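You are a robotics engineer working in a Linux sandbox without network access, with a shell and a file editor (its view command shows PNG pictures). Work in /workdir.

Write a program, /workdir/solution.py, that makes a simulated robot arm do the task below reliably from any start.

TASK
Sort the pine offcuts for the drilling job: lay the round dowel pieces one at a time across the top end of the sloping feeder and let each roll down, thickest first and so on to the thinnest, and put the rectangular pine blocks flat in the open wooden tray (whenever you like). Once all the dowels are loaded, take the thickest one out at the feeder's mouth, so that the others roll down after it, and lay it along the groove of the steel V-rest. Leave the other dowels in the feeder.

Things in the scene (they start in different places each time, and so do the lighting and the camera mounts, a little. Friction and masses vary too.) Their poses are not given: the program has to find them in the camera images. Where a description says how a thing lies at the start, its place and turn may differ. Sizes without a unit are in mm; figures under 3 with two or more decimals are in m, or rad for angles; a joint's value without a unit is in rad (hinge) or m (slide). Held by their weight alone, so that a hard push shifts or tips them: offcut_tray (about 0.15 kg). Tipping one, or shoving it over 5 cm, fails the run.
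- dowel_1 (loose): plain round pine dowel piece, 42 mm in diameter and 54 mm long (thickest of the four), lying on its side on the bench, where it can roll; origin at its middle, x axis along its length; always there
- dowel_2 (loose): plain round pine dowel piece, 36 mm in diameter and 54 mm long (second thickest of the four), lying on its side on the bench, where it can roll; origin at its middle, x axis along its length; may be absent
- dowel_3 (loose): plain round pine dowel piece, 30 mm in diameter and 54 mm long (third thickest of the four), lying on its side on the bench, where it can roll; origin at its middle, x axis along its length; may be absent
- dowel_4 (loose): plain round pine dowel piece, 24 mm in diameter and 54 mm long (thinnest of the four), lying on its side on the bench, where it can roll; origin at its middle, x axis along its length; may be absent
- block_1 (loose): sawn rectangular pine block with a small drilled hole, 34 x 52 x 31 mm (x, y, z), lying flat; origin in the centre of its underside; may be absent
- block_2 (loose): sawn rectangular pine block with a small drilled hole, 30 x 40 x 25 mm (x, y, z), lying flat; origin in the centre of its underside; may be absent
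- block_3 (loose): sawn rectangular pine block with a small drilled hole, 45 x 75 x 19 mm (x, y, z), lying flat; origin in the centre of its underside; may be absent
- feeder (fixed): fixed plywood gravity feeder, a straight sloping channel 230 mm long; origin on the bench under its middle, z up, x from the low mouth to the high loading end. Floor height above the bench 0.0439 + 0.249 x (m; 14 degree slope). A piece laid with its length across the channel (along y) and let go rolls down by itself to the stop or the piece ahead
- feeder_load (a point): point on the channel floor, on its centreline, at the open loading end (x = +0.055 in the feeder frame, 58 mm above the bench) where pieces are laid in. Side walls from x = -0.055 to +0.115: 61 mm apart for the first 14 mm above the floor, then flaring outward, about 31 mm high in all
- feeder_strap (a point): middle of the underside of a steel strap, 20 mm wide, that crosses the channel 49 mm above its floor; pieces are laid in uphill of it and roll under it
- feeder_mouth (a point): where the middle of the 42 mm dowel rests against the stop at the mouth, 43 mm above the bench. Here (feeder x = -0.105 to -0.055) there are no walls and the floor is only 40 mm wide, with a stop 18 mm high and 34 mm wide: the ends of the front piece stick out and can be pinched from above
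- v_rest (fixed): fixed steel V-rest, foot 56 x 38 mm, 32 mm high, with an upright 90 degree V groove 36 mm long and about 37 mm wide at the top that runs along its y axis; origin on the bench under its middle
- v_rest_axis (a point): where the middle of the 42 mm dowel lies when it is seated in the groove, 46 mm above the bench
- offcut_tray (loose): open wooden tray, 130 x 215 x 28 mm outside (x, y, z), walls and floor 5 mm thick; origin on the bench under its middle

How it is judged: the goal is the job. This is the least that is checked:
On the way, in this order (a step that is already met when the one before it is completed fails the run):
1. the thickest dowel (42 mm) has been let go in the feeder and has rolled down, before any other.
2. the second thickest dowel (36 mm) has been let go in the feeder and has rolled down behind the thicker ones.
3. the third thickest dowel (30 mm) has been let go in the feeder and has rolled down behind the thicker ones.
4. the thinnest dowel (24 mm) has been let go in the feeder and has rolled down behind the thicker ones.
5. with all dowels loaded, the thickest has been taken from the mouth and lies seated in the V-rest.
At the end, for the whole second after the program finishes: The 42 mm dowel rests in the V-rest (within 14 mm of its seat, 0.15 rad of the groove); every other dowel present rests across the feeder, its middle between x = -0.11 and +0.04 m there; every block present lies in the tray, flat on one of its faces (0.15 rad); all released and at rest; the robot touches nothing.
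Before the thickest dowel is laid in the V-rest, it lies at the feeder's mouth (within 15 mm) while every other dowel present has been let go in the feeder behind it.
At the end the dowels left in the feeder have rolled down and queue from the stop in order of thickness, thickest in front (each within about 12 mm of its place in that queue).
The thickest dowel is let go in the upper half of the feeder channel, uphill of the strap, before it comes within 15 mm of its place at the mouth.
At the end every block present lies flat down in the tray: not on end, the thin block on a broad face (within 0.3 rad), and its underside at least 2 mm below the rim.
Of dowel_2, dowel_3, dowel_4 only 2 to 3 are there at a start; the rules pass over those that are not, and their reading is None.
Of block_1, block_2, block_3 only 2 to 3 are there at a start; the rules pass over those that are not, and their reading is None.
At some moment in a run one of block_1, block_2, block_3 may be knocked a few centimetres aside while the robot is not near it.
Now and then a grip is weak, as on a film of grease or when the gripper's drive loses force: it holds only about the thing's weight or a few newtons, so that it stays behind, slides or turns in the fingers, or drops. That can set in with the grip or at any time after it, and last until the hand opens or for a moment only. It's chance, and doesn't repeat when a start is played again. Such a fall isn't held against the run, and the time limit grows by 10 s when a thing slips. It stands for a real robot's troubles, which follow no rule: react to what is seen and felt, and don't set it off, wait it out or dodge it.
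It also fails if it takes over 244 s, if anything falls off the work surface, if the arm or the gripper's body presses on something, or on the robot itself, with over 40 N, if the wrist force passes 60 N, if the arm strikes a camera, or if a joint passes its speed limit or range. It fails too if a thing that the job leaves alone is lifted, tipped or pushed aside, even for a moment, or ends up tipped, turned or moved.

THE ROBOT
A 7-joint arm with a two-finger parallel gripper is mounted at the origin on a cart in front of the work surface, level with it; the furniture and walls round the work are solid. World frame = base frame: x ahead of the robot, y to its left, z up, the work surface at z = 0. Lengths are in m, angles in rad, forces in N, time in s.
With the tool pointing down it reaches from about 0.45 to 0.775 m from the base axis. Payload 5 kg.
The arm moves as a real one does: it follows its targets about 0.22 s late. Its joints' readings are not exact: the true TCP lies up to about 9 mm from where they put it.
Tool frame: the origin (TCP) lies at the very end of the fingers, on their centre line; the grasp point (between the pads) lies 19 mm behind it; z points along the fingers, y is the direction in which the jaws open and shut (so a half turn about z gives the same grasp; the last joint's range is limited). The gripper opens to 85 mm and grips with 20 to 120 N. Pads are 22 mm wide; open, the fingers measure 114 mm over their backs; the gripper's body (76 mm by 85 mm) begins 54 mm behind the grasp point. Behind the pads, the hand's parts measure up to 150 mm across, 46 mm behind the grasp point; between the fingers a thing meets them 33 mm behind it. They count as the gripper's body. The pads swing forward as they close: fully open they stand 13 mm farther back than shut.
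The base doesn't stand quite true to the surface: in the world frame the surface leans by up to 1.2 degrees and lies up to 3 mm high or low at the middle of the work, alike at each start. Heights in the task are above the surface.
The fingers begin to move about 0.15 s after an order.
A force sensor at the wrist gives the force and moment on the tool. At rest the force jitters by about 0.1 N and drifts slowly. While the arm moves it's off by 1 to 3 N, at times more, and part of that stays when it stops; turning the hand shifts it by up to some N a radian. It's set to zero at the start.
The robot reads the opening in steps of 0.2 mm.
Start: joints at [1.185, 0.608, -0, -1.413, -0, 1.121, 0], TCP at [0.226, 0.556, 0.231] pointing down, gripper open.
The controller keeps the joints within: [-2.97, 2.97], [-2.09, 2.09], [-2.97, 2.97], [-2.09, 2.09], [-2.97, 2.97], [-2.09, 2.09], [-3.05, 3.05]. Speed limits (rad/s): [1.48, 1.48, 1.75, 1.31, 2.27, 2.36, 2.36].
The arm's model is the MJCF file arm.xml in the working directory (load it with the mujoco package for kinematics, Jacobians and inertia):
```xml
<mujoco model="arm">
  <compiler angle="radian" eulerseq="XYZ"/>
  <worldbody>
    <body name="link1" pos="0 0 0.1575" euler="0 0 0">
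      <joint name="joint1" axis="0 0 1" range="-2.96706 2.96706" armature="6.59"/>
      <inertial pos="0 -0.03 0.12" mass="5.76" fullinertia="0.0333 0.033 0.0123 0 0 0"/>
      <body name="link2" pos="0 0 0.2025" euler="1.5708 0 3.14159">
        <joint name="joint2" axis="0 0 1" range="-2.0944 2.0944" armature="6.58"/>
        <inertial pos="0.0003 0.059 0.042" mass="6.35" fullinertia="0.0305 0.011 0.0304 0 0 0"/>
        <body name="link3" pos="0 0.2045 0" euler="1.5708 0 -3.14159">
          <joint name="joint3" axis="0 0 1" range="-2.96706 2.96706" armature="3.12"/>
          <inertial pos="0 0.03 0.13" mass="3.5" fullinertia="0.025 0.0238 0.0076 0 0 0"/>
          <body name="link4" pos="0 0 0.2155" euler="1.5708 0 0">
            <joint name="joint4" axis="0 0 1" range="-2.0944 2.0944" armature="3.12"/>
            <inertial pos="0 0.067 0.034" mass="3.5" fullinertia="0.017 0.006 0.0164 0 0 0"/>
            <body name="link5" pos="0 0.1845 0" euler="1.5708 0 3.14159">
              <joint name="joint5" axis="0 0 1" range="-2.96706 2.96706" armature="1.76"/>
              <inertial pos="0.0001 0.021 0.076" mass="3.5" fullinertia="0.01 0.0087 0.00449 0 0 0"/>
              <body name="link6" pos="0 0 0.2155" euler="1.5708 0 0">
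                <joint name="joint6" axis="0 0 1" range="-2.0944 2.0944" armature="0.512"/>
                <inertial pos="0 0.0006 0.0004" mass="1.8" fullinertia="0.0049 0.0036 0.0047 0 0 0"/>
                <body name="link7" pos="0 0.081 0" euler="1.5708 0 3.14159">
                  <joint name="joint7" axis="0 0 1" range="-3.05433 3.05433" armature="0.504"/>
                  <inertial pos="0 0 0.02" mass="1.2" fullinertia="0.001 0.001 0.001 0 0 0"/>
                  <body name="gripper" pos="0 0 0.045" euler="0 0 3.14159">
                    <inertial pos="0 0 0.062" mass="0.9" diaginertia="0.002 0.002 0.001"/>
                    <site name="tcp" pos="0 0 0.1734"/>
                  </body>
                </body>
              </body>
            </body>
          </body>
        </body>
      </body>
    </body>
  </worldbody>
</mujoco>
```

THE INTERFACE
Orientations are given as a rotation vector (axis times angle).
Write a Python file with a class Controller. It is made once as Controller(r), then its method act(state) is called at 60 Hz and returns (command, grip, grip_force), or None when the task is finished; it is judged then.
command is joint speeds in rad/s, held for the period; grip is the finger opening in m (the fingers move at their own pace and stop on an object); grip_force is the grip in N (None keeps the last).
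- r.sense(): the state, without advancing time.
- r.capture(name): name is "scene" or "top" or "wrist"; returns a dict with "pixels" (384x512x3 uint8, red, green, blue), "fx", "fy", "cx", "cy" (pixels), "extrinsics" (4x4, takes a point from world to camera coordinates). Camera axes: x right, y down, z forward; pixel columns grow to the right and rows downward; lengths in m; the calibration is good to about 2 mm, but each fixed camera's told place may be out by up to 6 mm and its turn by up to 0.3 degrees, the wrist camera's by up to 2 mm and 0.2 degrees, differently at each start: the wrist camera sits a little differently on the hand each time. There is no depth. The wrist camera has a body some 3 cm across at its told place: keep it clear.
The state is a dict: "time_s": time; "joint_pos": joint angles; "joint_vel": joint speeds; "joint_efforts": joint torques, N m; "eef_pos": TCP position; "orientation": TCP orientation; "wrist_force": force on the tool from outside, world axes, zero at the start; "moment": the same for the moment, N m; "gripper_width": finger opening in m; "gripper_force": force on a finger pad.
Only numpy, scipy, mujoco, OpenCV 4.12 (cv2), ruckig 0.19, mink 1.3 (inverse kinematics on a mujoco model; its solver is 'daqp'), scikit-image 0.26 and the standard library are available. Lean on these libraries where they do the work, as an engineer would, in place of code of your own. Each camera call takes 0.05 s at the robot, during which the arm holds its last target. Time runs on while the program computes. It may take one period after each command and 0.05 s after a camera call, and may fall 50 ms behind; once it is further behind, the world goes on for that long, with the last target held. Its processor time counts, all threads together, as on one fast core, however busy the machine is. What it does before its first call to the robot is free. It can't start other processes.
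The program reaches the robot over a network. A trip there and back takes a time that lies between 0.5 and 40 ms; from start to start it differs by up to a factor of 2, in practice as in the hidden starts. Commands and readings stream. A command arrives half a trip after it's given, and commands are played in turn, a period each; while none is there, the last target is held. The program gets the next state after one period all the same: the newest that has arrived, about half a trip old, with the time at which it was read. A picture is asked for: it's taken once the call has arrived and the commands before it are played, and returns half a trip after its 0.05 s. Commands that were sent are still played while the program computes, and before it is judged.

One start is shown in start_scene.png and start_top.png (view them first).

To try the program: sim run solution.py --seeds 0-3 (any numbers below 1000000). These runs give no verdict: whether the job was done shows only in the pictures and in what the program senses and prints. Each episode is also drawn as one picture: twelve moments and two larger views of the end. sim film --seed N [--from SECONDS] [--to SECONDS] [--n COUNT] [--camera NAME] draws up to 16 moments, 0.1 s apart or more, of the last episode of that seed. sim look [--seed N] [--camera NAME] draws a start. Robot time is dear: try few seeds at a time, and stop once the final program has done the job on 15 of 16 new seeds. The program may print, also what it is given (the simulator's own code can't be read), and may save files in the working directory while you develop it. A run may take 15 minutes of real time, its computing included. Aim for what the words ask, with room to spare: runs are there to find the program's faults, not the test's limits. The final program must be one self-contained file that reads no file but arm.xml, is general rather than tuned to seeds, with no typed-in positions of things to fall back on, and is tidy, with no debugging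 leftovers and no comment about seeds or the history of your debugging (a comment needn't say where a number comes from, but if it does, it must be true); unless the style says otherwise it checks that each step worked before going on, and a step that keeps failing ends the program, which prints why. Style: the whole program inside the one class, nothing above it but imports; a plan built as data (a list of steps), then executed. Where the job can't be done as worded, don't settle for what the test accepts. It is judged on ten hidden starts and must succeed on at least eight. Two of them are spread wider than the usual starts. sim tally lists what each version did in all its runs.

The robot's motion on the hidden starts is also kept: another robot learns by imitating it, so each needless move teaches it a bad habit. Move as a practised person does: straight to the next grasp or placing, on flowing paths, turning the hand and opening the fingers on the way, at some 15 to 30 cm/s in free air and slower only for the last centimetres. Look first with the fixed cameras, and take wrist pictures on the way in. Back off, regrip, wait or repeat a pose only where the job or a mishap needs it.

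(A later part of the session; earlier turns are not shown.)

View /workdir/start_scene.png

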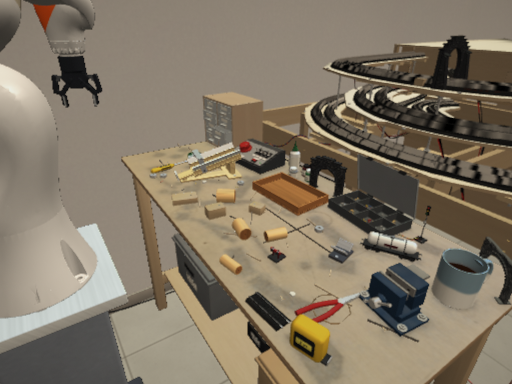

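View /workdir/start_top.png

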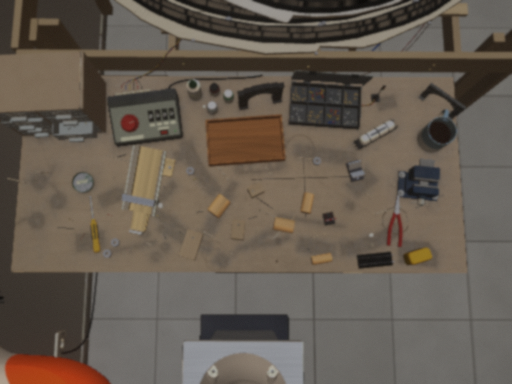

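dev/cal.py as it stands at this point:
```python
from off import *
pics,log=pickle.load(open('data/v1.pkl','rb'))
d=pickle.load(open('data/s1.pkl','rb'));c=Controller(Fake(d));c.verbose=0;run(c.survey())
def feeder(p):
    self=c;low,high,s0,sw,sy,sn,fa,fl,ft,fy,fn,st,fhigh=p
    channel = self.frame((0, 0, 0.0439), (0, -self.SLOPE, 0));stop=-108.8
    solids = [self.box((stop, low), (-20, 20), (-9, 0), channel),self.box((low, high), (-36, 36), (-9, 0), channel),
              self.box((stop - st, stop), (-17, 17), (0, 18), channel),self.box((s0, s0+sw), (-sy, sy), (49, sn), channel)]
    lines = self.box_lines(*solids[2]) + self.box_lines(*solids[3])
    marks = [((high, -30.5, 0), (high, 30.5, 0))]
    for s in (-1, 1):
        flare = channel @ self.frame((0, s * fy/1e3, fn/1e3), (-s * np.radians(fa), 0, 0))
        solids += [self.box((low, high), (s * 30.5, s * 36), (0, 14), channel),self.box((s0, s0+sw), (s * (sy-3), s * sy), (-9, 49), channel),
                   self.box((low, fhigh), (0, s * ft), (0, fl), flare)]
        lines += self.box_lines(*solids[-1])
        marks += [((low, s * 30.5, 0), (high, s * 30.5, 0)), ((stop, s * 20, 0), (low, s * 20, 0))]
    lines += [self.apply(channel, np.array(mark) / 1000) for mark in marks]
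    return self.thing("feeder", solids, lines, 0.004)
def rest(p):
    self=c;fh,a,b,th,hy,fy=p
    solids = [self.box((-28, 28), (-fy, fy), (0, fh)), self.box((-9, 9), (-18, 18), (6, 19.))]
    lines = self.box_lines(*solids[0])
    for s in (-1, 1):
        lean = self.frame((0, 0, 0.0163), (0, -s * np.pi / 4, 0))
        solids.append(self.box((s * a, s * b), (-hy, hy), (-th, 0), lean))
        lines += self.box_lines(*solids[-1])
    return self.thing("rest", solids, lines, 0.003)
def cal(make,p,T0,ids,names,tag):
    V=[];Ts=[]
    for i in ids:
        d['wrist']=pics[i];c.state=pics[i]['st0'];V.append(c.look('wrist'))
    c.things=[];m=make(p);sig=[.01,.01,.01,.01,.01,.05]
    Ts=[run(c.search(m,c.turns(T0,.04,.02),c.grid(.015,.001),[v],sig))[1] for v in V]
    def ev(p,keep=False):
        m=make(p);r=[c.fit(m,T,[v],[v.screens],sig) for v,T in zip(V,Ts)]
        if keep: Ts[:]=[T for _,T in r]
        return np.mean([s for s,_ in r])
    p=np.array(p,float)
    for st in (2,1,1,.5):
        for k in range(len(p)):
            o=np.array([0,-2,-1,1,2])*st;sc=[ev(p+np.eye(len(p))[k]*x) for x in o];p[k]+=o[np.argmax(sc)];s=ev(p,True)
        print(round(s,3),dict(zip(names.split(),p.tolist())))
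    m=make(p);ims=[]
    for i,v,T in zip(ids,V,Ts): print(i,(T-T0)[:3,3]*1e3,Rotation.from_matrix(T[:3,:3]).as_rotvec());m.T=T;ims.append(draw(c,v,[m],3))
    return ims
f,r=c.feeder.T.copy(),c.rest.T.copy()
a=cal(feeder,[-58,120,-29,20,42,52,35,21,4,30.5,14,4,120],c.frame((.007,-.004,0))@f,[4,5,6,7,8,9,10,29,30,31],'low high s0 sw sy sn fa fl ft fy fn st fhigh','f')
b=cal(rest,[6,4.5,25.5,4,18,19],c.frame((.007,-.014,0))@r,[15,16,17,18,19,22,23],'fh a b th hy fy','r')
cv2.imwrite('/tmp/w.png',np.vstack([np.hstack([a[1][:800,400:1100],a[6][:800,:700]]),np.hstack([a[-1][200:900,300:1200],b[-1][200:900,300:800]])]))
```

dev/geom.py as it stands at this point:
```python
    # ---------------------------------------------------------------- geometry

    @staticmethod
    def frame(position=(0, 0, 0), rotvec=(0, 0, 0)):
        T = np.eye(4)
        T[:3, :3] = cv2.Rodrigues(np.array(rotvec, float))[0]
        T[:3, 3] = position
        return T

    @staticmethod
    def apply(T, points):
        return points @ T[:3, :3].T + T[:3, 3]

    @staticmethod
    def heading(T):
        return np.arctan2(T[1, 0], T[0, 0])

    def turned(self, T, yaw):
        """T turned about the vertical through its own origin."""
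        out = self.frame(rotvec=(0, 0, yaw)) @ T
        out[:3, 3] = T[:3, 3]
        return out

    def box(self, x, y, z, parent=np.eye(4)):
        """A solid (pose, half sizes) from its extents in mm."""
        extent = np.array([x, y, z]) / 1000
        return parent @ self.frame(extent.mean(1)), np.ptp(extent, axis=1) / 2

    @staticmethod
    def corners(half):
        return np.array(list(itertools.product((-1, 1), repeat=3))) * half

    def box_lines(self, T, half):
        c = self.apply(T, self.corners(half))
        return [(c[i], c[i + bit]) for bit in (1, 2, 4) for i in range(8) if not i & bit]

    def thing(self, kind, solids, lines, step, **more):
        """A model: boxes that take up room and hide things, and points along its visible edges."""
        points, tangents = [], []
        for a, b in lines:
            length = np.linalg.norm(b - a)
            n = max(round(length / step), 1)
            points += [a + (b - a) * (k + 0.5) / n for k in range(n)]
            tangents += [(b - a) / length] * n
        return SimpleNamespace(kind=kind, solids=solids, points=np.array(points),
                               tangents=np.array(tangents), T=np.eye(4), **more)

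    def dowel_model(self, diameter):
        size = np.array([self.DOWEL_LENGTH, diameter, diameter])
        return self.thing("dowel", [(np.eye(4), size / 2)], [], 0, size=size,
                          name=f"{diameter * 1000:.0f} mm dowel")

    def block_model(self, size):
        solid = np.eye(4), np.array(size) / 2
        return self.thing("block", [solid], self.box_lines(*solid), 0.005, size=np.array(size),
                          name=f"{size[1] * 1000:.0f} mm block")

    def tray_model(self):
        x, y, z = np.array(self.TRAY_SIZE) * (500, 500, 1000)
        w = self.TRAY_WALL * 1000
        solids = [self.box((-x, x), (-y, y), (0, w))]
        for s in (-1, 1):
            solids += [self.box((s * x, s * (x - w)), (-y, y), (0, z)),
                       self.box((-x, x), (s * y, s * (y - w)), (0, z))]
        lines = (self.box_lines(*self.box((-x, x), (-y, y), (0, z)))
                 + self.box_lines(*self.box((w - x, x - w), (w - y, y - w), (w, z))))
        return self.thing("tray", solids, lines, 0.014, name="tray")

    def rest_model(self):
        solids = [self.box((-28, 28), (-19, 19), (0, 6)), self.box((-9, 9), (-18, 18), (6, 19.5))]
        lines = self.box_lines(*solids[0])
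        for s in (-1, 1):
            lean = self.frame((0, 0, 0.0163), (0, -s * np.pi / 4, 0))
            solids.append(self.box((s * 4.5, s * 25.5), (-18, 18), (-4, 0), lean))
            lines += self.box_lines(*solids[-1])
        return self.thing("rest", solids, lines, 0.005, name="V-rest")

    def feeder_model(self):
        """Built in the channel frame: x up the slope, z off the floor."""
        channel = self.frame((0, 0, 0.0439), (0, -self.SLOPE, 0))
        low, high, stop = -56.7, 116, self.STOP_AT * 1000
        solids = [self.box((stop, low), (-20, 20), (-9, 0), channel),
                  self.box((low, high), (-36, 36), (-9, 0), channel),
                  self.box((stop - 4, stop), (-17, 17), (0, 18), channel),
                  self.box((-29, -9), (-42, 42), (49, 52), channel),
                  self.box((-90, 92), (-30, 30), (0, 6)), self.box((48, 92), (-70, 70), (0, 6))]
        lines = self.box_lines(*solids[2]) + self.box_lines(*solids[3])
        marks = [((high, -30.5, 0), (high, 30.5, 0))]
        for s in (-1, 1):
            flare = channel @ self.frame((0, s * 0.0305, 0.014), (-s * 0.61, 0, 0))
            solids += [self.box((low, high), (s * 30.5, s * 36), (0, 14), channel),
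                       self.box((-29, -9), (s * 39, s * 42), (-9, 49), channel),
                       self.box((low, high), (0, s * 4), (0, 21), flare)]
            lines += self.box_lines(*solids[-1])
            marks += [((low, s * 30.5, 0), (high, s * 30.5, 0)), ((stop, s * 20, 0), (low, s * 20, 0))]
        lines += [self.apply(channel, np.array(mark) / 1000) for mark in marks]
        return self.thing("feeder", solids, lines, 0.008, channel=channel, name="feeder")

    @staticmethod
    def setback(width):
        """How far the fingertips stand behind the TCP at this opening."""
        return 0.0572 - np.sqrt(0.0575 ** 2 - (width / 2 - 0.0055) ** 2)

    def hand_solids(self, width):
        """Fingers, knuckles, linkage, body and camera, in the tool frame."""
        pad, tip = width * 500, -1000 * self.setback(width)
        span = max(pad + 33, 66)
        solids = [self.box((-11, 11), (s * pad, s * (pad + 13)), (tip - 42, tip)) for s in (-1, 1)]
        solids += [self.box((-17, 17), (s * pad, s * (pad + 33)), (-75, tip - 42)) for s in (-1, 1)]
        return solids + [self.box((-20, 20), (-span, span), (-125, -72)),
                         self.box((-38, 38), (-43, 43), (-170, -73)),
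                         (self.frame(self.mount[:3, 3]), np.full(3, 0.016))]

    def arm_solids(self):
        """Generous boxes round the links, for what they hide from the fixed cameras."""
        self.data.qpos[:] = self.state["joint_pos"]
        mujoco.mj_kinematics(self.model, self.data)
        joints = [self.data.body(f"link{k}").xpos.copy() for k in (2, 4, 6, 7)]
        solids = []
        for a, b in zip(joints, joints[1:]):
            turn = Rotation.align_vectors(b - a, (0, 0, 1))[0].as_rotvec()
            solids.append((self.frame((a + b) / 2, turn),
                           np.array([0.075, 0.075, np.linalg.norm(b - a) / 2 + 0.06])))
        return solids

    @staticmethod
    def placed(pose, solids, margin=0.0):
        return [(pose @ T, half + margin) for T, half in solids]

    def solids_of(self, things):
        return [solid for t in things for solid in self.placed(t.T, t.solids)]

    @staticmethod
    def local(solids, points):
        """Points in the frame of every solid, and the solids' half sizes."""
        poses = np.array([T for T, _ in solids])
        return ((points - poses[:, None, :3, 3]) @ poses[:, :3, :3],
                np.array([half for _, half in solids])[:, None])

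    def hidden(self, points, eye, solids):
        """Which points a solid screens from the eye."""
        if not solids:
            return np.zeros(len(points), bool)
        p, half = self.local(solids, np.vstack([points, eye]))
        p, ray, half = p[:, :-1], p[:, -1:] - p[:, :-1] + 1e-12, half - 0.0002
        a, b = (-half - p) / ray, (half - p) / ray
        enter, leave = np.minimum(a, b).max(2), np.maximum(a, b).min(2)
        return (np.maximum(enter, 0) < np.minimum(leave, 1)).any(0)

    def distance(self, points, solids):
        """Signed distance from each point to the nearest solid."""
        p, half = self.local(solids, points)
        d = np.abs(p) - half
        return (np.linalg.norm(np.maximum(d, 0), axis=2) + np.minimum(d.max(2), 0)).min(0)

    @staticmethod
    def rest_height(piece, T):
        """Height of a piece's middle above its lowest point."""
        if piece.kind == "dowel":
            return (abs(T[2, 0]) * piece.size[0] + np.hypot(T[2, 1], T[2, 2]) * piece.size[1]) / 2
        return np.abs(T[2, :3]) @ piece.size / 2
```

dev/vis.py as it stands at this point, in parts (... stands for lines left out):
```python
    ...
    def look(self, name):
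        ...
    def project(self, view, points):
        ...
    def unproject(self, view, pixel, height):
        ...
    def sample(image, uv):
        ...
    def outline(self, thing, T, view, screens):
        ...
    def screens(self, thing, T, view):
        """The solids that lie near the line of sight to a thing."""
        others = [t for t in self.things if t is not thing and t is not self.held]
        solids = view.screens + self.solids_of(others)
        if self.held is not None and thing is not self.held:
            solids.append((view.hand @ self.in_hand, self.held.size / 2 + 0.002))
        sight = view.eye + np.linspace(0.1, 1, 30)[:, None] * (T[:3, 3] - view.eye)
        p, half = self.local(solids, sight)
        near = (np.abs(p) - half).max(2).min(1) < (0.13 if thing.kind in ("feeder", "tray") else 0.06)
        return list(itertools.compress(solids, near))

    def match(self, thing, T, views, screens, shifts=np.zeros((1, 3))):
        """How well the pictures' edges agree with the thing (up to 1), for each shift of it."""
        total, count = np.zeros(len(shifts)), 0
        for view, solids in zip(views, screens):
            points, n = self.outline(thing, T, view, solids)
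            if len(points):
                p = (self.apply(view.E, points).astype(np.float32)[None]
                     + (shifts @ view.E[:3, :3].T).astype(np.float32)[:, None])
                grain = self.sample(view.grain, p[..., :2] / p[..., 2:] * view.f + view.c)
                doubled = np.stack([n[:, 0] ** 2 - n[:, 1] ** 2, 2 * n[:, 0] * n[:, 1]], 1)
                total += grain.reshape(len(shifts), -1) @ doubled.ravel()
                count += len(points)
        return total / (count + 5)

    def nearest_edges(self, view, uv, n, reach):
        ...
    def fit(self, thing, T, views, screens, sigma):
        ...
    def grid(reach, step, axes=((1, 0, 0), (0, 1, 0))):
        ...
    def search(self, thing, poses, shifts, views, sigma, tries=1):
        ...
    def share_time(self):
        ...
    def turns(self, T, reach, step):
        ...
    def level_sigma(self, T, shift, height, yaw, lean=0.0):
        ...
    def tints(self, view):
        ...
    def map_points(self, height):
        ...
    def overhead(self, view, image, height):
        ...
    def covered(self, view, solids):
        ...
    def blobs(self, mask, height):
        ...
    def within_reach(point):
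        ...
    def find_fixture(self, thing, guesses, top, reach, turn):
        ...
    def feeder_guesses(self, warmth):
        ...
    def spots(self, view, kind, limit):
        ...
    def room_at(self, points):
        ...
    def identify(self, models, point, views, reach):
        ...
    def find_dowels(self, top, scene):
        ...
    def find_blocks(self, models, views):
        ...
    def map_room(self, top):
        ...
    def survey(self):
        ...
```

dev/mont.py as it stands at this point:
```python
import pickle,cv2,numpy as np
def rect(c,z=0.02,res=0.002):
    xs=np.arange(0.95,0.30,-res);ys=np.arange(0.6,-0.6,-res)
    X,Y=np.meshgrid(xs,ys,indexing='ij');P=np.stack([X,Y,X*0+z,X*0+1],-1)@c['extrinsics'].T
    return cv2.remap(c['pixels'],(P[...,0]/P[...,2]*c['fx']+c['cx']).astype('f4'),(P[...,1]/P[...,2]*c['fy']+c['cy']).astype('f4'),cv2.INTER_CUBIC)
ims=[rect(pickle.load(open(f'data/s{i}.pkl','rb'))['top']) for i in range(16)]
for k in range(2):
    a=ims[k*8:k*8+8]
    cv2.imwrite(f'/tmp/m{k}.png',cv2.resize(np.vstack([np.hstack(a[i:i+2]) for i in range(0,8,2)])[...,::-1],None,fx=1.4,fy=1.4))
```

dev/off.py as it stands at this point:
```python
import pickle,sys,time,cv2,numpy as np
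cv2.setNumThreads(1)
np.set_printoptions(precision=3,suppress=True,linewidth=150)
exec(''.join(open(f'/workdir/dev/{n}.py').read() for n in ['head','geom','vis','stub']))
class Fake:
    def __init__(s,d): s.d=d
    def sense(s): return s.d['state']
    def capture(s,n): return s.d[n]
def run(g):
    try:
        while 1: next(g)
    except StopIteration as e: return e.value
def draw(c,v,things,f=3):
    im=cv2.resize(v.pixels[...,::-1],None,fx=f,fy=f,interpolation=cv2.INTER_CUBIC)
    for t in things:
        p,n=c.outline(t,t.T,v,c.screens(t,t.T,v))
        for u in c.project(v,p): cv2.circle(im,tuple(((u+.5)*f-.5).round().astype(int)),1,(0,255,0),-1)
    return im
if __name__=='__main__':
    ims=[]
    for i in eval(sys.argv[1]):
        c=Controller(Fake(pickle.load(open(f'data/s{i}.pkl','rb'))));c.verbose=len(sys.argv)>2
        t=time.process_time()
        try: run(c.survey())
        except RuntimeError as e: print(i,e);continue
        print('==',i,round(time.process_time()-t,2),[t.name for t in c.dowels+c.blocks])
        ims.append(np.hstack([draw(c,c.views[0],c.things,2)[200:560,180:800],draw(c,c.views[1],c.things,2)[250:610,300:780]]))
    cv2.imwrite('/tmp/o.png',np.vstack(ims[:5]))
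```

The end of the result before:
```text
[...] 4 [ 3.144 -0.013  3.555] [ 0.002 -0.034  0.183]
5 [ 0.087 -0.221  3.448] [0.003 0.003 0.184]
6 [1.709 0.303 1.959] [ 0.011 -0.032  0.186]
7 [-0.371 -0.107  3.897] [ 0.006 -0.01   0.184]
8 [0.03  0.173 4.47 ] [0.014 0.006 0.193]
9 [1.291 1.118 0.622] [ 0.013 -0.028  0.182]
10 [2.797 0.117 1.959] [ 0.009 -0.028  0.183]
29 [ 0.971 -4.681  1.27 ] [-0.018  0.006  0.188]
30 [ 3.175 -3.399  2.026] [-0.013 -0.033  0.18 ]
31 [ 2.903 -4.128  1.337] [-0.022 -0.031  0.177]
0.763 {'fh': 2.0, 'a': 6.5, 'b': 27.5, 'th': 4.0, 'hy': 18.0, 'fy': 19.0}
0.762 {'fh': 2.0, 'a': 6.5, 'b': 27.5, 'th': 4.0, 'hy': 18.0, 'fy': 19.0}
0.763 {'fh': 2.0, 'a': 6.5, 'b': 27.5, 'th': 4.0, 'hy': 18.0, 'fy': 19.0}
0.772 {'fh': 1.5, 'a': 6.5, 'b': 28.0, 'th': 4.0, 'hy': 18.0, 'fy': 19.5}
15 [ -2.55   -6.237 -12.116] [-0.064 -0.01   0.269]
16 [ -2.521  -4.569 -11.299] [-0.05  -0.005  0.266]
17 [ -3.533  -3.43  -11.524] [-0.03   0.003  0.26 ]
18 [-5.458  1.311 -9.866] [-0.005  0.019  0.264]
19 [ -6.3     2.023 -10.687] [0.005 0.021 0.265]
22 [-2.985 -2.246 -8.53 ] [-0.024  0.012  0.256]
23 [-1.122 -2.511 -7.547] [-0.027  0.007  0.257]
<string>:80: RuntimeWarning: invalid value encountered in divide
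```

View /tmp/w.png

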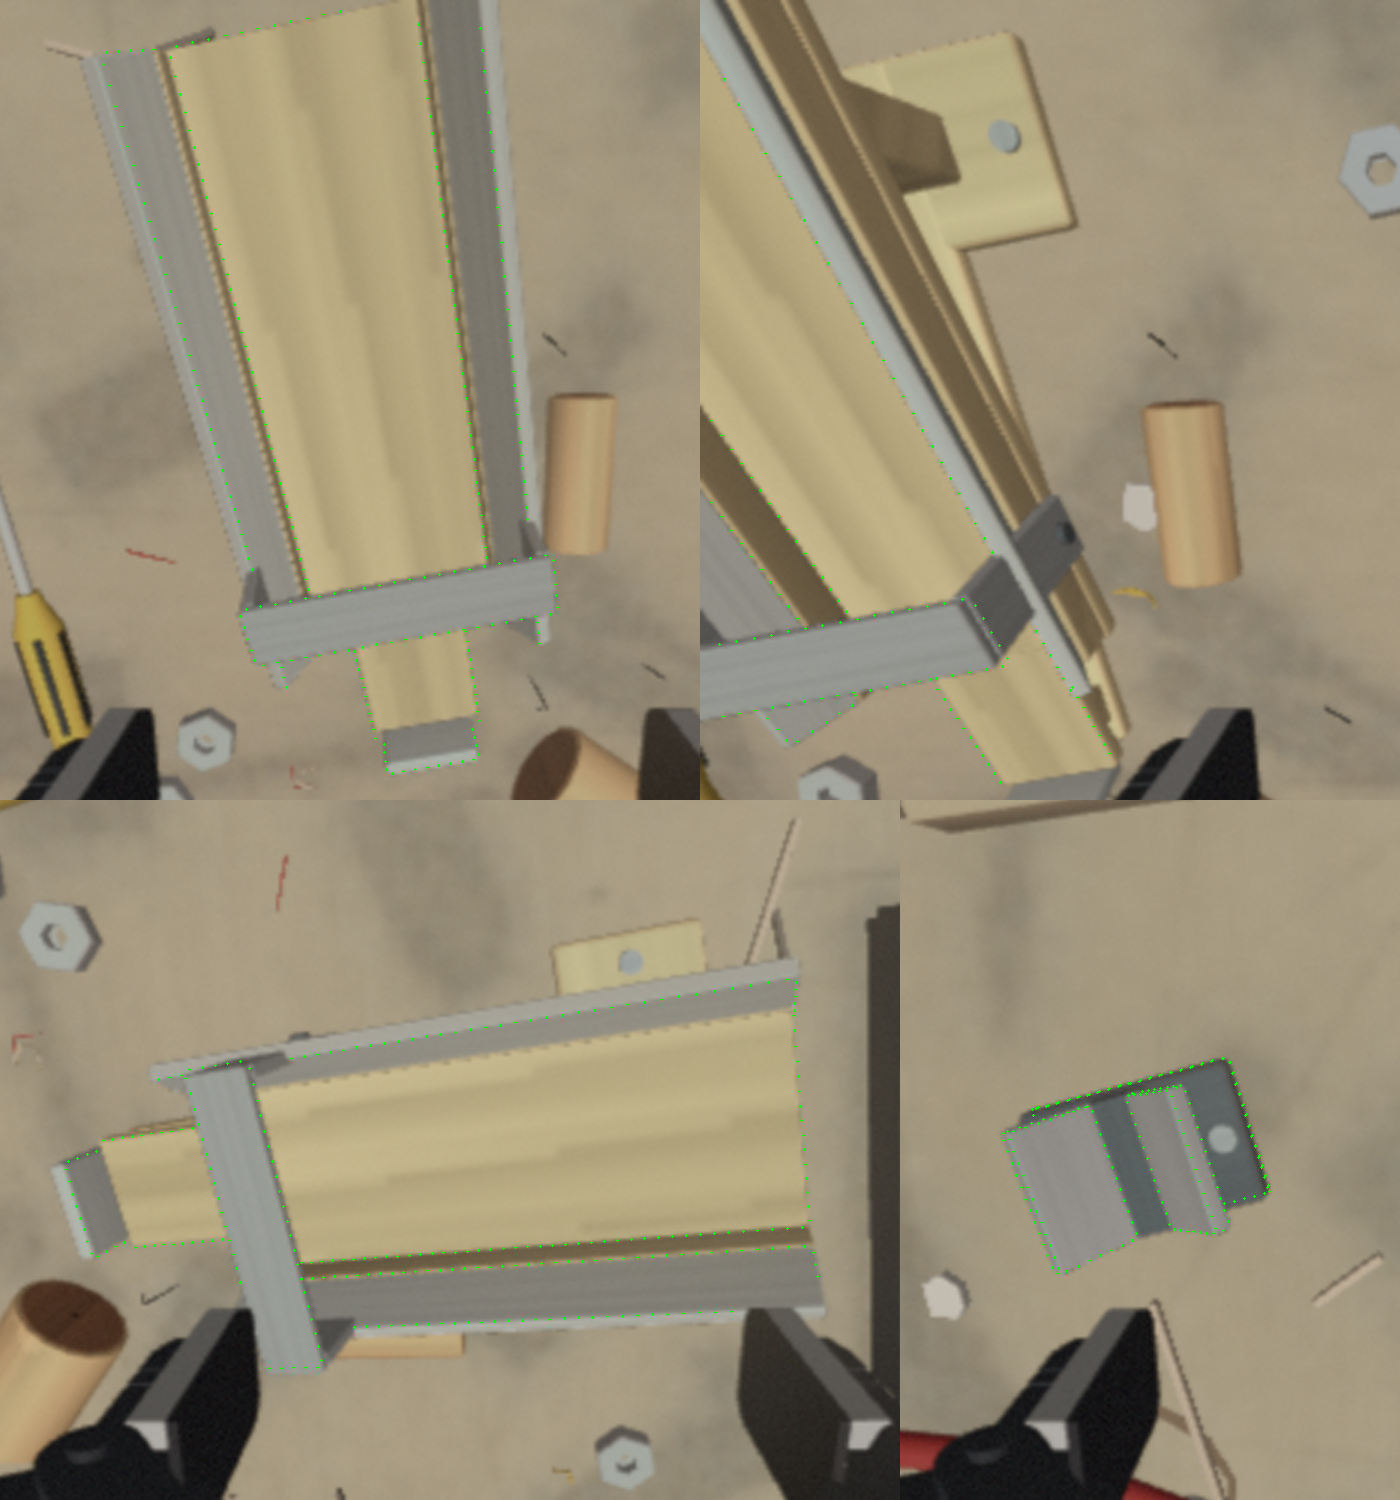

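```bash
cd /workdir; python - <<'E'
s=open('dev/cal.py').read()
s=s.replace("for k in range(len(p)):","for k in [k for k,n in enumerate(names.split()) if n[0]!='_']:")
s=s.replace("[-58,120,-29,20,42,52,35,21,4,30.5,14,4,120]","[-56.5,118.5,-31,20,43,52,31,19,4,30.5,14,4,118.5]").replace("'low high s0 sw sy sn fa fl ft fy fn st fhigh'","'low high s0 _sw sy _sn fa fl _ft _fy _fn _st fhigh'").replace("(2,1,1,.5)","(1,1,.5)")
s=s.replace("[6,4.5,25.5,4,18,19]","[6,5.5,25.5,4,18,19]").replace("'fh a b th hy fy'","'_fh a b _th _hy _fy'").replace("sig=[.01,.01,.01,.01,.01,.05]","sig=[.01,.01,.01,.004,.004,.05]")
s=s.replace("(-s * np.radians(fa), 0, 0))","(-s * np.radians(fa), 0, 0))")
open('dev/cal.py','w').write(s)
E
export OMP_NUM_THREADS=1 OPENBLAS_NUM_THREADS=1; python dev/cal.py
```

View /tmp/w.png

```text
0.702 {'low': -56.5, 'high': 117.5, 's0': -30.0, '_sw': 20.0, 'sy': 42.0, '_sn': 52.0, 'fa': 30.0, 'fl': 19.0, '_ft': 4.0, '_fy': 30.5, '_fn': 14.0, '_st': 4.0, 'fhigh': 117.5}
0.738 {'low': -56.5, 'high': 116.5, 's0': -29.0, '_sw': 20.0, 'sy': 42.0, '_sn': 52.0, 'fa': 29.0, 'fl': 19.0, '_ft': 4.0, '_fy': 30.5, '_fn': 14.0, '_st': 4.0, 'fhigh': 116.5}
0.75 {'low': -55.5, 'high': 116.0, 's0': -28.5, '_sw': 20.0, 'sy': 41.5, '_sn': 52.0, 'fa': 28.5, 'fl': 19.0, '_ft': 4.0, '_fy': 30.5, '_fn': 14.0, '_st': 4.0, 'fhigh': 116.0}
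4 [ 4.677  1.784 10.193] [ 0.008 -0.041  0.186]
5 [4.175 0.134 7.325] [ 0.004 -0.048  0.183]
6 [4.47  0.026 7.266] [ 0.002 -0.042  0.183]
7 [ 4.583 -1.748  9.291] [-0.022 -0.026  0.178]
8 [ 4.949 -0.246  6.889] [ 0.01  -0.037  0.184]
9 [ 3.646 -2.046  5.632] [ 0.009 -0.028  0.179]
10 [ 7.187 -6.477 10.673] [ 0.001 -0.042  0.171]
29 [ 6.155 -4.879  5.725] [-0.004 -0.04   0.178]
30 [ 4.982 -1.629  7.118] [-0.008 -0.044  0.183]
31 [ 4.57  -1.501  7.036] [-0.015 -0.046  0.184]
0.702 {'_fh': 6.0, 'a': 6.5, 'b': 27.5, '_th': 4.0, '_hy': 18.0, '_fy': 19.0}
0.709 {'_fh': 6.0, 'a': 6.5, 'b': 27.5, '_th': 4.0, '_hy': 18.0, '_fy': 19.0}
0.713 {'_fh': 6.0, 'a': 6.5, 'b': 27.5, '_th': 4.0, '_hy': 18.0, '_fy': 19.0}
15 [-0.736  0.107 -4.454] [-0.003  0.     0.259]
16 [-1.353 -0.817 -6.26 ] [-0.006  0.001  0.262]
17 [-2.343 -1.387 -8.066] [-0.008  0.     0.259]
18 [-1.582  1.479 -3.793] [ 0.001 -0.001  0.262]
19 [-2.084  1.719 -4.424] [ 0.005 -0.001  0.259]
22 [-1.103 -1.013 -4.981] [-0.011 -0.002  0.257]
23 [-0.723 -1.66  -6.273] [-0.011  0.002  0.258]
```

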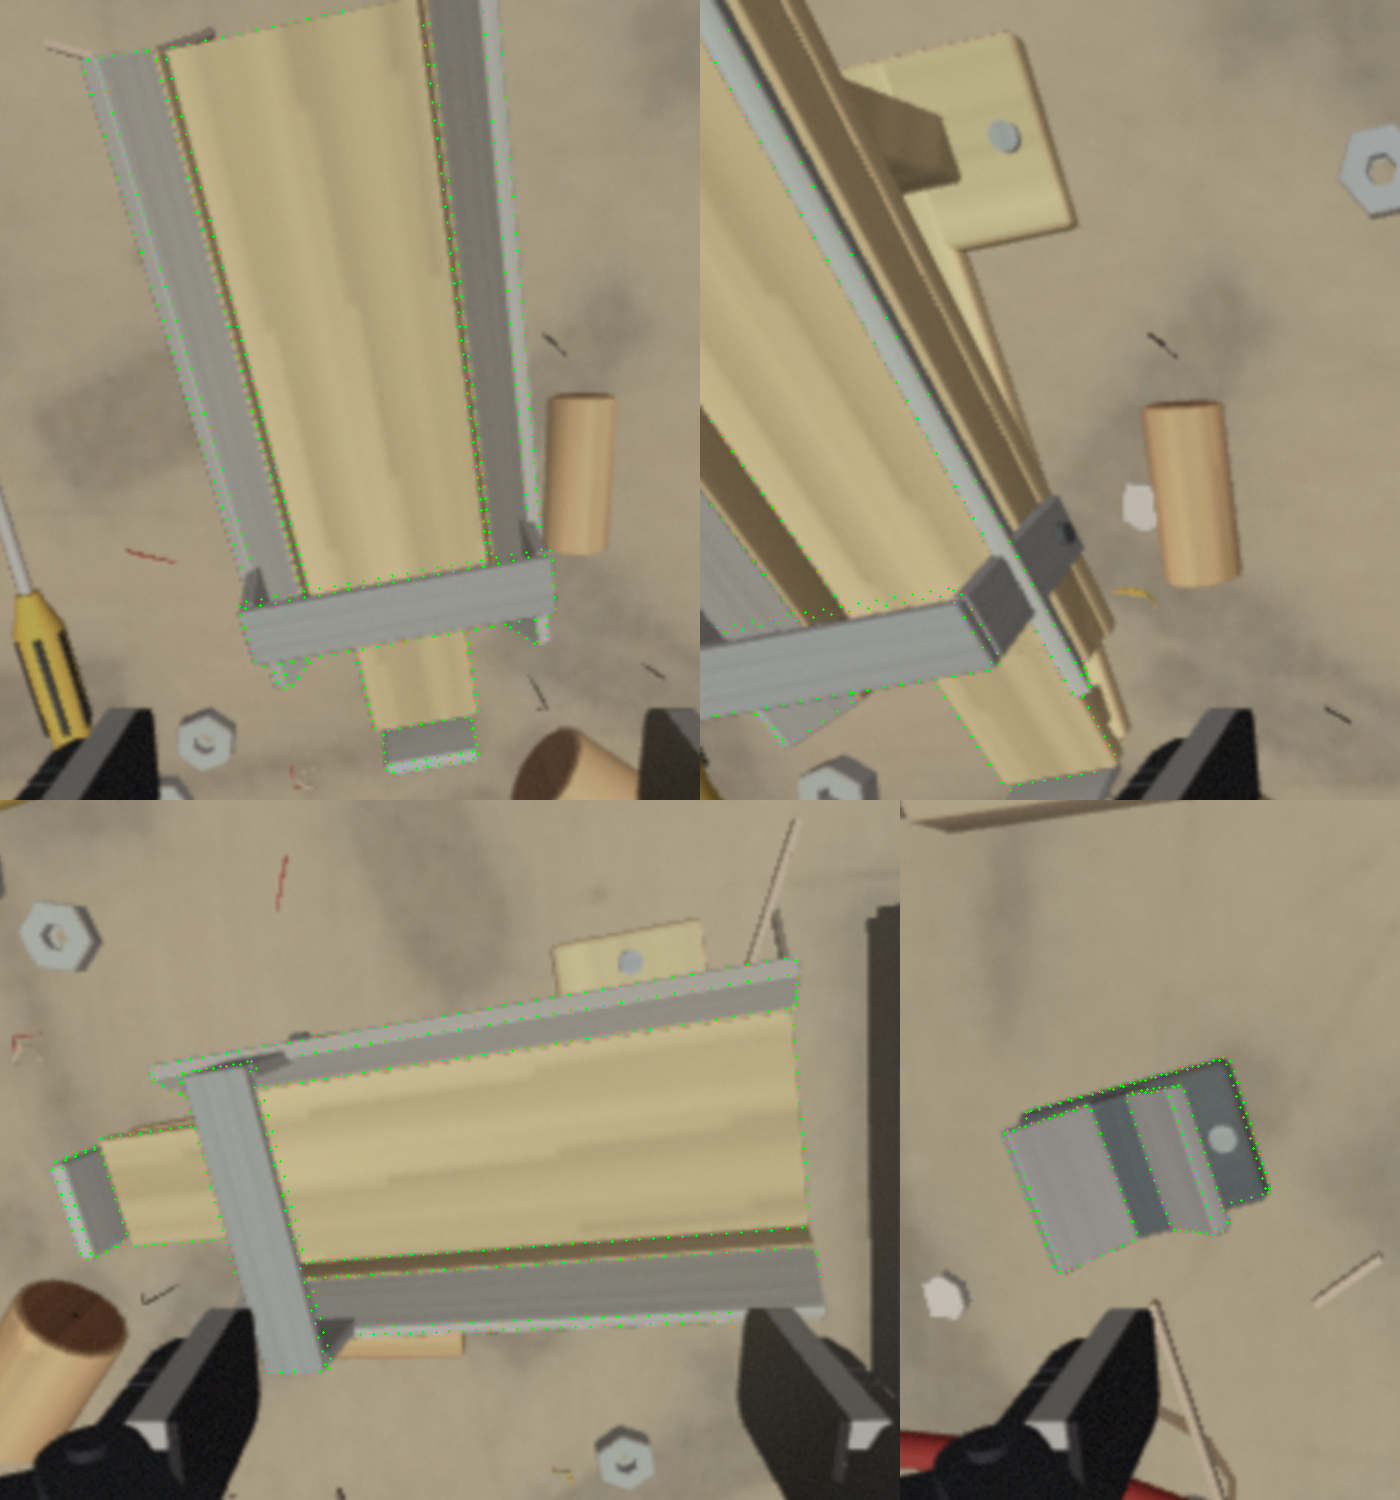

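```bash
cd /workdir; cat > dev/cal2.py <<'E'
from off import *
from scipy.optimize import least_squares
pics,log=pickle.load(open('data/v1.pkl','rb'))
d=pickle.load(open('data/s1.pkl','rb'));c=Controller(Fake(d));c.verbose=0;run(c.survey())
def flines(p):
    s0,s1,sy,sn,oy,on,iy,inn,by,bn,st,hi,lo=p;stop=-108.8
    L=[((hi,-30.5,0),(hi,30.5,0)),((stop,-17,0),(stop,17,0)),((stop-st,-17,18),(stop-st,17,18)),((stop,-17,18),(stop,17,18)),((s0,-sy,sn),(s0,sy,sn)),((s1,-sy,sn),(s1,sy,sn))]
    for s in(-1,1):
        L+=[((lo,s*y,n),(hi,s*y,n)) for y,n in((oy,on),(iy,inn),(by,bn),(30.5,0))]
        L+=[((s0,s*sy,sn),(s1,s*sy,sn)),((stop,s*20,0),(-57,s*20,0)),((hi,s*by,bn),(hi,s*iy,inn)),((lo,s*by,bn),(lo,s*iy,inn))]
    return [c.apply(c.feeder.channel,np.array(l)/1e3) for l in L]
def rlines(p):
    iy,iz,oy,oz,by,bz,fh,hy,fy=p;L=[]
    for s in(-1,1):
        L+=[((s*x,-hy,z),(s*x,hy,z)) for x,z in((iy,iz),(oy,oz),(by,bz))]+[((s*28,-fy,fh),(s*28,fy,fh)),((-28,s*fy,fh),(28,s*fy,fh))]
        L+=[((s*by,t*hy,bz),(s*iy,t*hy,iz)) for t in(-1,1)]
    return [np.array(l)/1e3 for l in L]
def cal(th,lines,p0,T0,ids,ps):
    V=[]
    for i in ids: d['wrist']=pics[i];c.state=pics[i]['st0'];V.append(c.look('wrist'))
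    p0=np.array(p0,float);n=len(p0);ns=[max(2,int(np.linalg.norm(b-a)/.003)) for a,b in lines(p0)]
    def pts(p):
        P=np.vstack([a+(b-a)*((np.arange(k)+.5)/k)[:,None] for (a,b),k in zip(lines(p),ns)]);return P
    tg=np.vstack([[(b-a)/np.linalg.norm(b-a)]*k for (a,b),k in zip(lines(p0),ns)])
    x=np.r_[p0,np.zeros(6+6*len(V))]
    pose=lambda x,j:T0@c.frame(x[n:n+3],x[n+3:n+6])@c.frame(x[n+6+6*j:n+9+6*j],x[n+9+6*j:n+12+6*j])
    th.points,th.tangents=pts(p0),tg;c.things=[]
    for j,v in enumerate(V):
        D=np.linalg.inv(T0)@run(c.search(th,c.turns(T0,.02,.01),c.grid(.006,.001),[v],[.005,.005,.001,.002,.002,.02]))[1];x[n+6+6*j:n+12+6*j]=np.r_[D[:3,3],Rotation.from_matrix(D[:3,:3]).as_rotvec()]
    for it in range(8):
        cor=[]
        for j,v in enumerate(V):
            T=pose(x,j);P=c.apply(T,pts(x[:n]));uv=c.project(v,P);r=c.project(v,P+.001*tg@T[:3,:3].T)-uv;N=r[:,::-1]*(1,-1)/np.linalg.norm(r,axis=1)[:,None]
            k=~c.hidden(P,v.eye,c.placed(T,th.solids,-.0012)+v.screens)&(uv>4).all(1)&(uv<(507,379)).all(1)&(c.sample(v.clear,uv[None])[0]>.99)
            e,w=c.nearest_edges(v,uv,N,2);cor.append((k,uv+N*e[:,None],N,w))
        def res(x):
            P=pts(x[:n]);return np.concatenate([(((c.project(v,c.apply(pose(x,j),P))-u)*N).sum(1)*w)[k] for j,(v,(k,u,N,w)) in enumerate(zip(V,cor))]+[(x[:n]-p0)/ps,(x[n+6:].reshape(-1,6)/[.001,.001,.0003,.002,.002,.002]).ravel()*.5])
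        s=least_squares(res,x,loss='soft_l1',f_scale=.4,x_scale='jac',max_nfev=8);x=s.x
    print(x[:n].round(1),x[n:n+6],np.median(abs(s.fun)));print(x[n+6:].reshape(-1,6)*1e3)
    th.points=pts(x[:n]);ims=[]
    for j,v in enumerate(V): th.T=pose(x,j);ims.append(draw(c,v,[th],3))
    return ims
f,r=c.feeder.T.copy(),c.rest.T.copy()
a=cal(c.feeder,flines,[-30,-11,42.5,52,44.5,29,41,31,31,14.5,4,118.5,-56.7],c.frame((.0085,-.005,.003))@f@c.frame(rotvec=(0,-.025,0)),[4,5,6,7,8,9,10,29,30,31],2)
b=cal(c.rest,rlines,[18.5,34.8,21.5,32,4.6,21,6,18,19],c.frame((.006,-.014,-.004))@r,[15,16,17,18,19,22,23],2)
cv2.imwrite('/tmp/w.png',np.vstack([np.hstack([a[1][:800,400:1100],a[6][:800,:700]]),np.hstack([a[-1][200:900,300:1200],b[-1][200:900,300:800]])]))
E
export OMP_NUM_THREADS=1 OPENBLAS_NUM_THREADS=1; python dev/cal2.py
```

View /tmp/w.png

```text
[-30.7 -12.2  41.8  52.3  44.   28.6  39.8  30.2  31.1  14.2   5.6 114.2 -57.3] [ 0.004 -0.     0.003 -0.001  0.003 -0.006] 0.14117075846834332
[[-0.327  2.189  1.29   7.568 -2.892  0.719]
 [-0.249  1.155  0.287  1.099 -0.776 -0.381]
 [-0.056  1.135  0.084  2.207 -0.413  0.142]
 [ 0.419  0.652  0.05  -1.77   0.741  0.197]
 [ 0.934  0.448  0.454  0.594  3.61   0.723]
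 [-0.458 -0.819 -1.163  0.351 -0.04   0.851]
 [-0.739 -1.267 -1.373 -0.849  0.129  0.558]
 [ 0.371 -3.383 -1.69  -7.77   2.385 -1.429]
 [ 0.266 -0.604 -0.025  0.299 -1.403 -0.386]
 [-0.032 -0.544 -0.027 -5.64   0.017 -1.557]]
[18.8 35.6 21.6 30.9  4.3 19.9  7.5 17.3 18.7] [ 0.004  0.001  0.009 -0.022 -0.016  0.032] 0.11880705226468165
[[ 0.421  3.28   0.245 -0.122  0.179  0.55 ]
 [ 0.11   2.574  0.181 -0.078 -0.239  0.707]
 [ 0.123  1.848  0.093 -0.252 -0.262  0.231]
 [-0.    -0.613 -0.01   1.581  0.218 -0.69 ]
 [ 0.068 -1.05   0.017  2.122  0.256 -0.441]
 [-0.202 -0.798 -0.254 -2.932  0.034  0.11 ]
 [-0.588 -0.866 -1.237 -0.657 -0.179 -0.459]]
```

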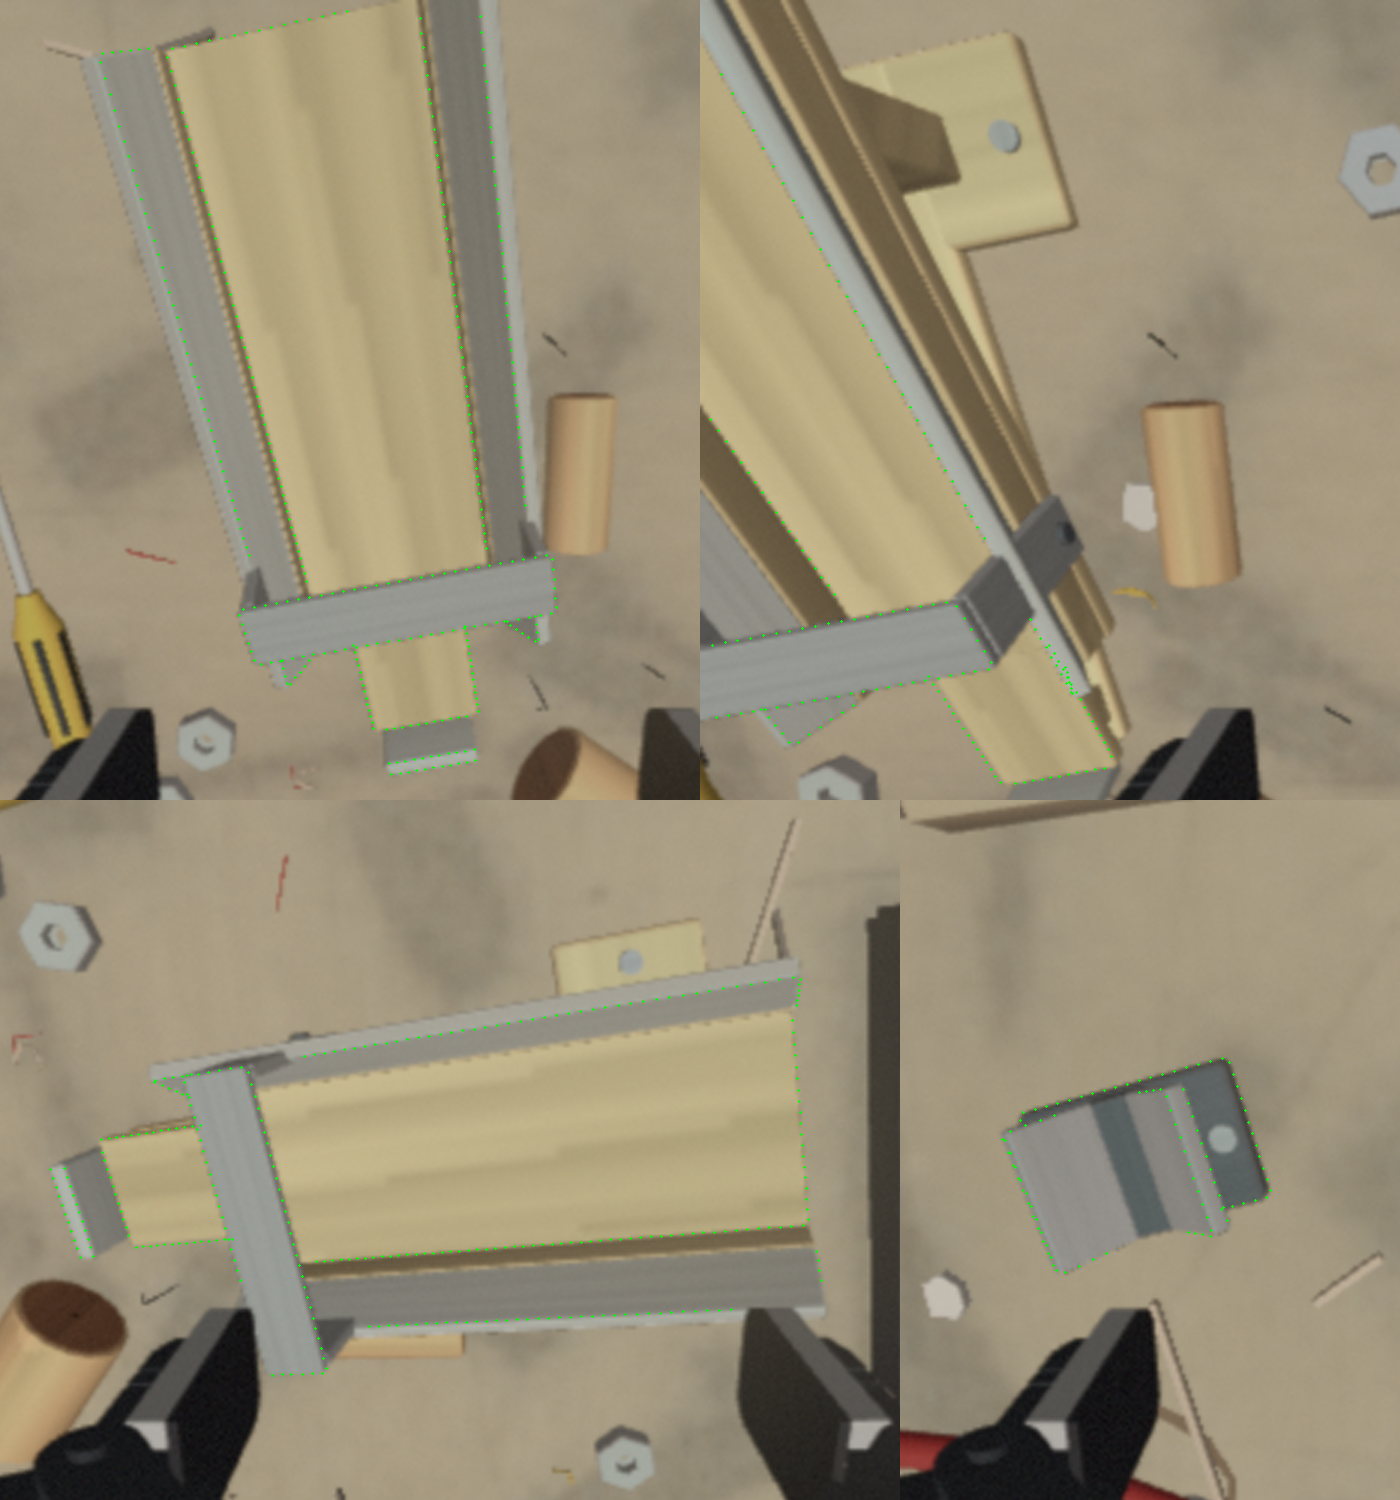

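```bash
cd /workdir; python - <<'E'
s=open('dev/geom.py').read()
a=s.index('    def rest_model');b=s.index('    @staticmethod\n    def setback')
s=s[:a]+'''    def rest_model(self):
        solids = [self.box((-28, 28), (-19, 19), (0, 6))]
        lines = self.box_lines(*solids[0])
        for s in (-1, 1):
            lean = self.frame((0, 0, 0.0163), (0, -s * np.pi / 4, 0))
            solids.append(self.box((s * 6, s * 26), (-18, 18), (-4, 0), lean))
            lines += self.box_lines(*solids[-1])
        return self.thing("fixture", solids, lines, 0.005, name="V-rest")

    def feeder_model(self):
        """Built in the channel frame: x up the slope, z off the floor."""
        channel = self.frame((0, 0, 0.0439), (0, -self.SLOPE, 0))
        low, high, stop = -57.3, 114.5, self.STOP_AT * 1000
        solids = [self.box((stop, low), (-20, 20), (-9, 0), channel),
                  self.box((low, high), (-36, 36), (-9, 0), channel),
                  self.box((stop - 5, stop), (-17, 17), (0, 18), channel),
                  self.box((-30.7, -12.2), (-42, 42), (49, 52), channel),
                  self.box((-90, 92), (-30, 30), (0, 6)), self.box((48, 92), (-70, 70), (0, 6))]
        marks = [((x, -y, z), (x, y, z)) for x, y, z in (
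            (high, 30.5, 0), (stop, 17, 0), (stop, 17, 18), (stop - 5, 17, 18), (-30.7, 42, 52), (-12.2, 42, 52))]
        lines = []
        for s in (-1, 1):
            flare = channel @ self.frame((0, s * 0.0307, 0.014), (-s * np.pi / 6, 0, 0))
            solids += [self.box((low, high), (s * 30.5, s * 36), (0, 14), channel),
                       self.box((-30.7, -12.2), (s * 39, s * 42), (-9, 49), channel),
                       self.box((low, high), (0, s * 4.5), (0, 18.7), flare)]
            marks += [((x0, s * y, z), (x1, s * y, z)) for x0, x1, y, z in (
                (low, high, 30.5, 0), (stop, low, 20, 0), (-30.7, -12.2, 42, 52))]
            lines += [self.apply(flare, np.array([(x0, s * y, z0), (x1, s * y, z1)]) / 1000)
                      for x0, x1, y, z0, z1 in ((low, high, 0, 0, 0), (low, high, 0, 18.7, 18.7),
                                                (low, high, 4.5, 18.7, 18.7), (low, low, 0, 0, 18.7),
                                                (high, high, 0, 0, 18.7))]
        lines += [self.apply(channel, np.array(mark) / 1000) for mark in marks]
        return self.thing("fixture", solids, lines, 0.007, channel=channel, name="feeder")

'''+s[b:]
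s=s.replace('self.thing("tray", solids','self.thing("fixture", solids')
s=s.replace('''        return SimpleNamespace(kind=kind, solids=solids, points=np.array(points),
                               tangents=np.array(tangents), T=np.eye(4), **more)''','''        radius = max(np.linalg.norm(self.apply(T, self.corners(half)), axis=1).max() for T, half in solids)
        return SimpleNamespace(kind=kind, solids=solids, points=np.array(points), tangents=np.array(tangents),
                               radius=radius, T=np.eye(4), sighted=False, lost=False, **more)''')
open('dev/geom.py','w').write(s)
s=open('dev/vis.py').read()
s=s.replace('(0.13 if thing.kind in ("feeder", "tray") else 0.06)','thing.radius + 0.02')
s=s.replace('''        others = [t for t in self.things if t is not thing and t is not self.held]
        solids = view.screens + self.solids_of(others)
''','''        solids = view.screens + self.solids_of(self.others(thing))
''')
s=s.replace('''    def match(self''','''    def others(self, thing):
        """The things, but for this one, that lie where they are believed to."""
        return [t for t in self.things if t is not thing and t is not self.held and not t.lost]

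    def match(self''')
open('dev/vis.py','w').write(s)
E
cat > dev/room.py <<'E'
from off import *
ims=[]
for i in (1,3,4,5,8,13):
    c=Controller(Fake(pickle.load(open(f'data/s{i}.pkl','rb'))));c.verbose=0;run(c.survey())
    v=c.views[0];im=c.overhead(v,v.pixels,.02)[...,::-1].copy();im[c.room==0]//=3;im[(c.room>.02)&(c.room<.025)]=(0,255,0);ims.append(im[::-1,::-1])
cv2.imwrite('/tmp/o.png',np.vstack([np.hstack(ims[i:i+2]) for i in (0,2,4)]))
E
export OMP_NUM_THREADS=1 OPENBLAS_NUM_THREADS=1; python dev/room.py
```

View /tmp/o.png

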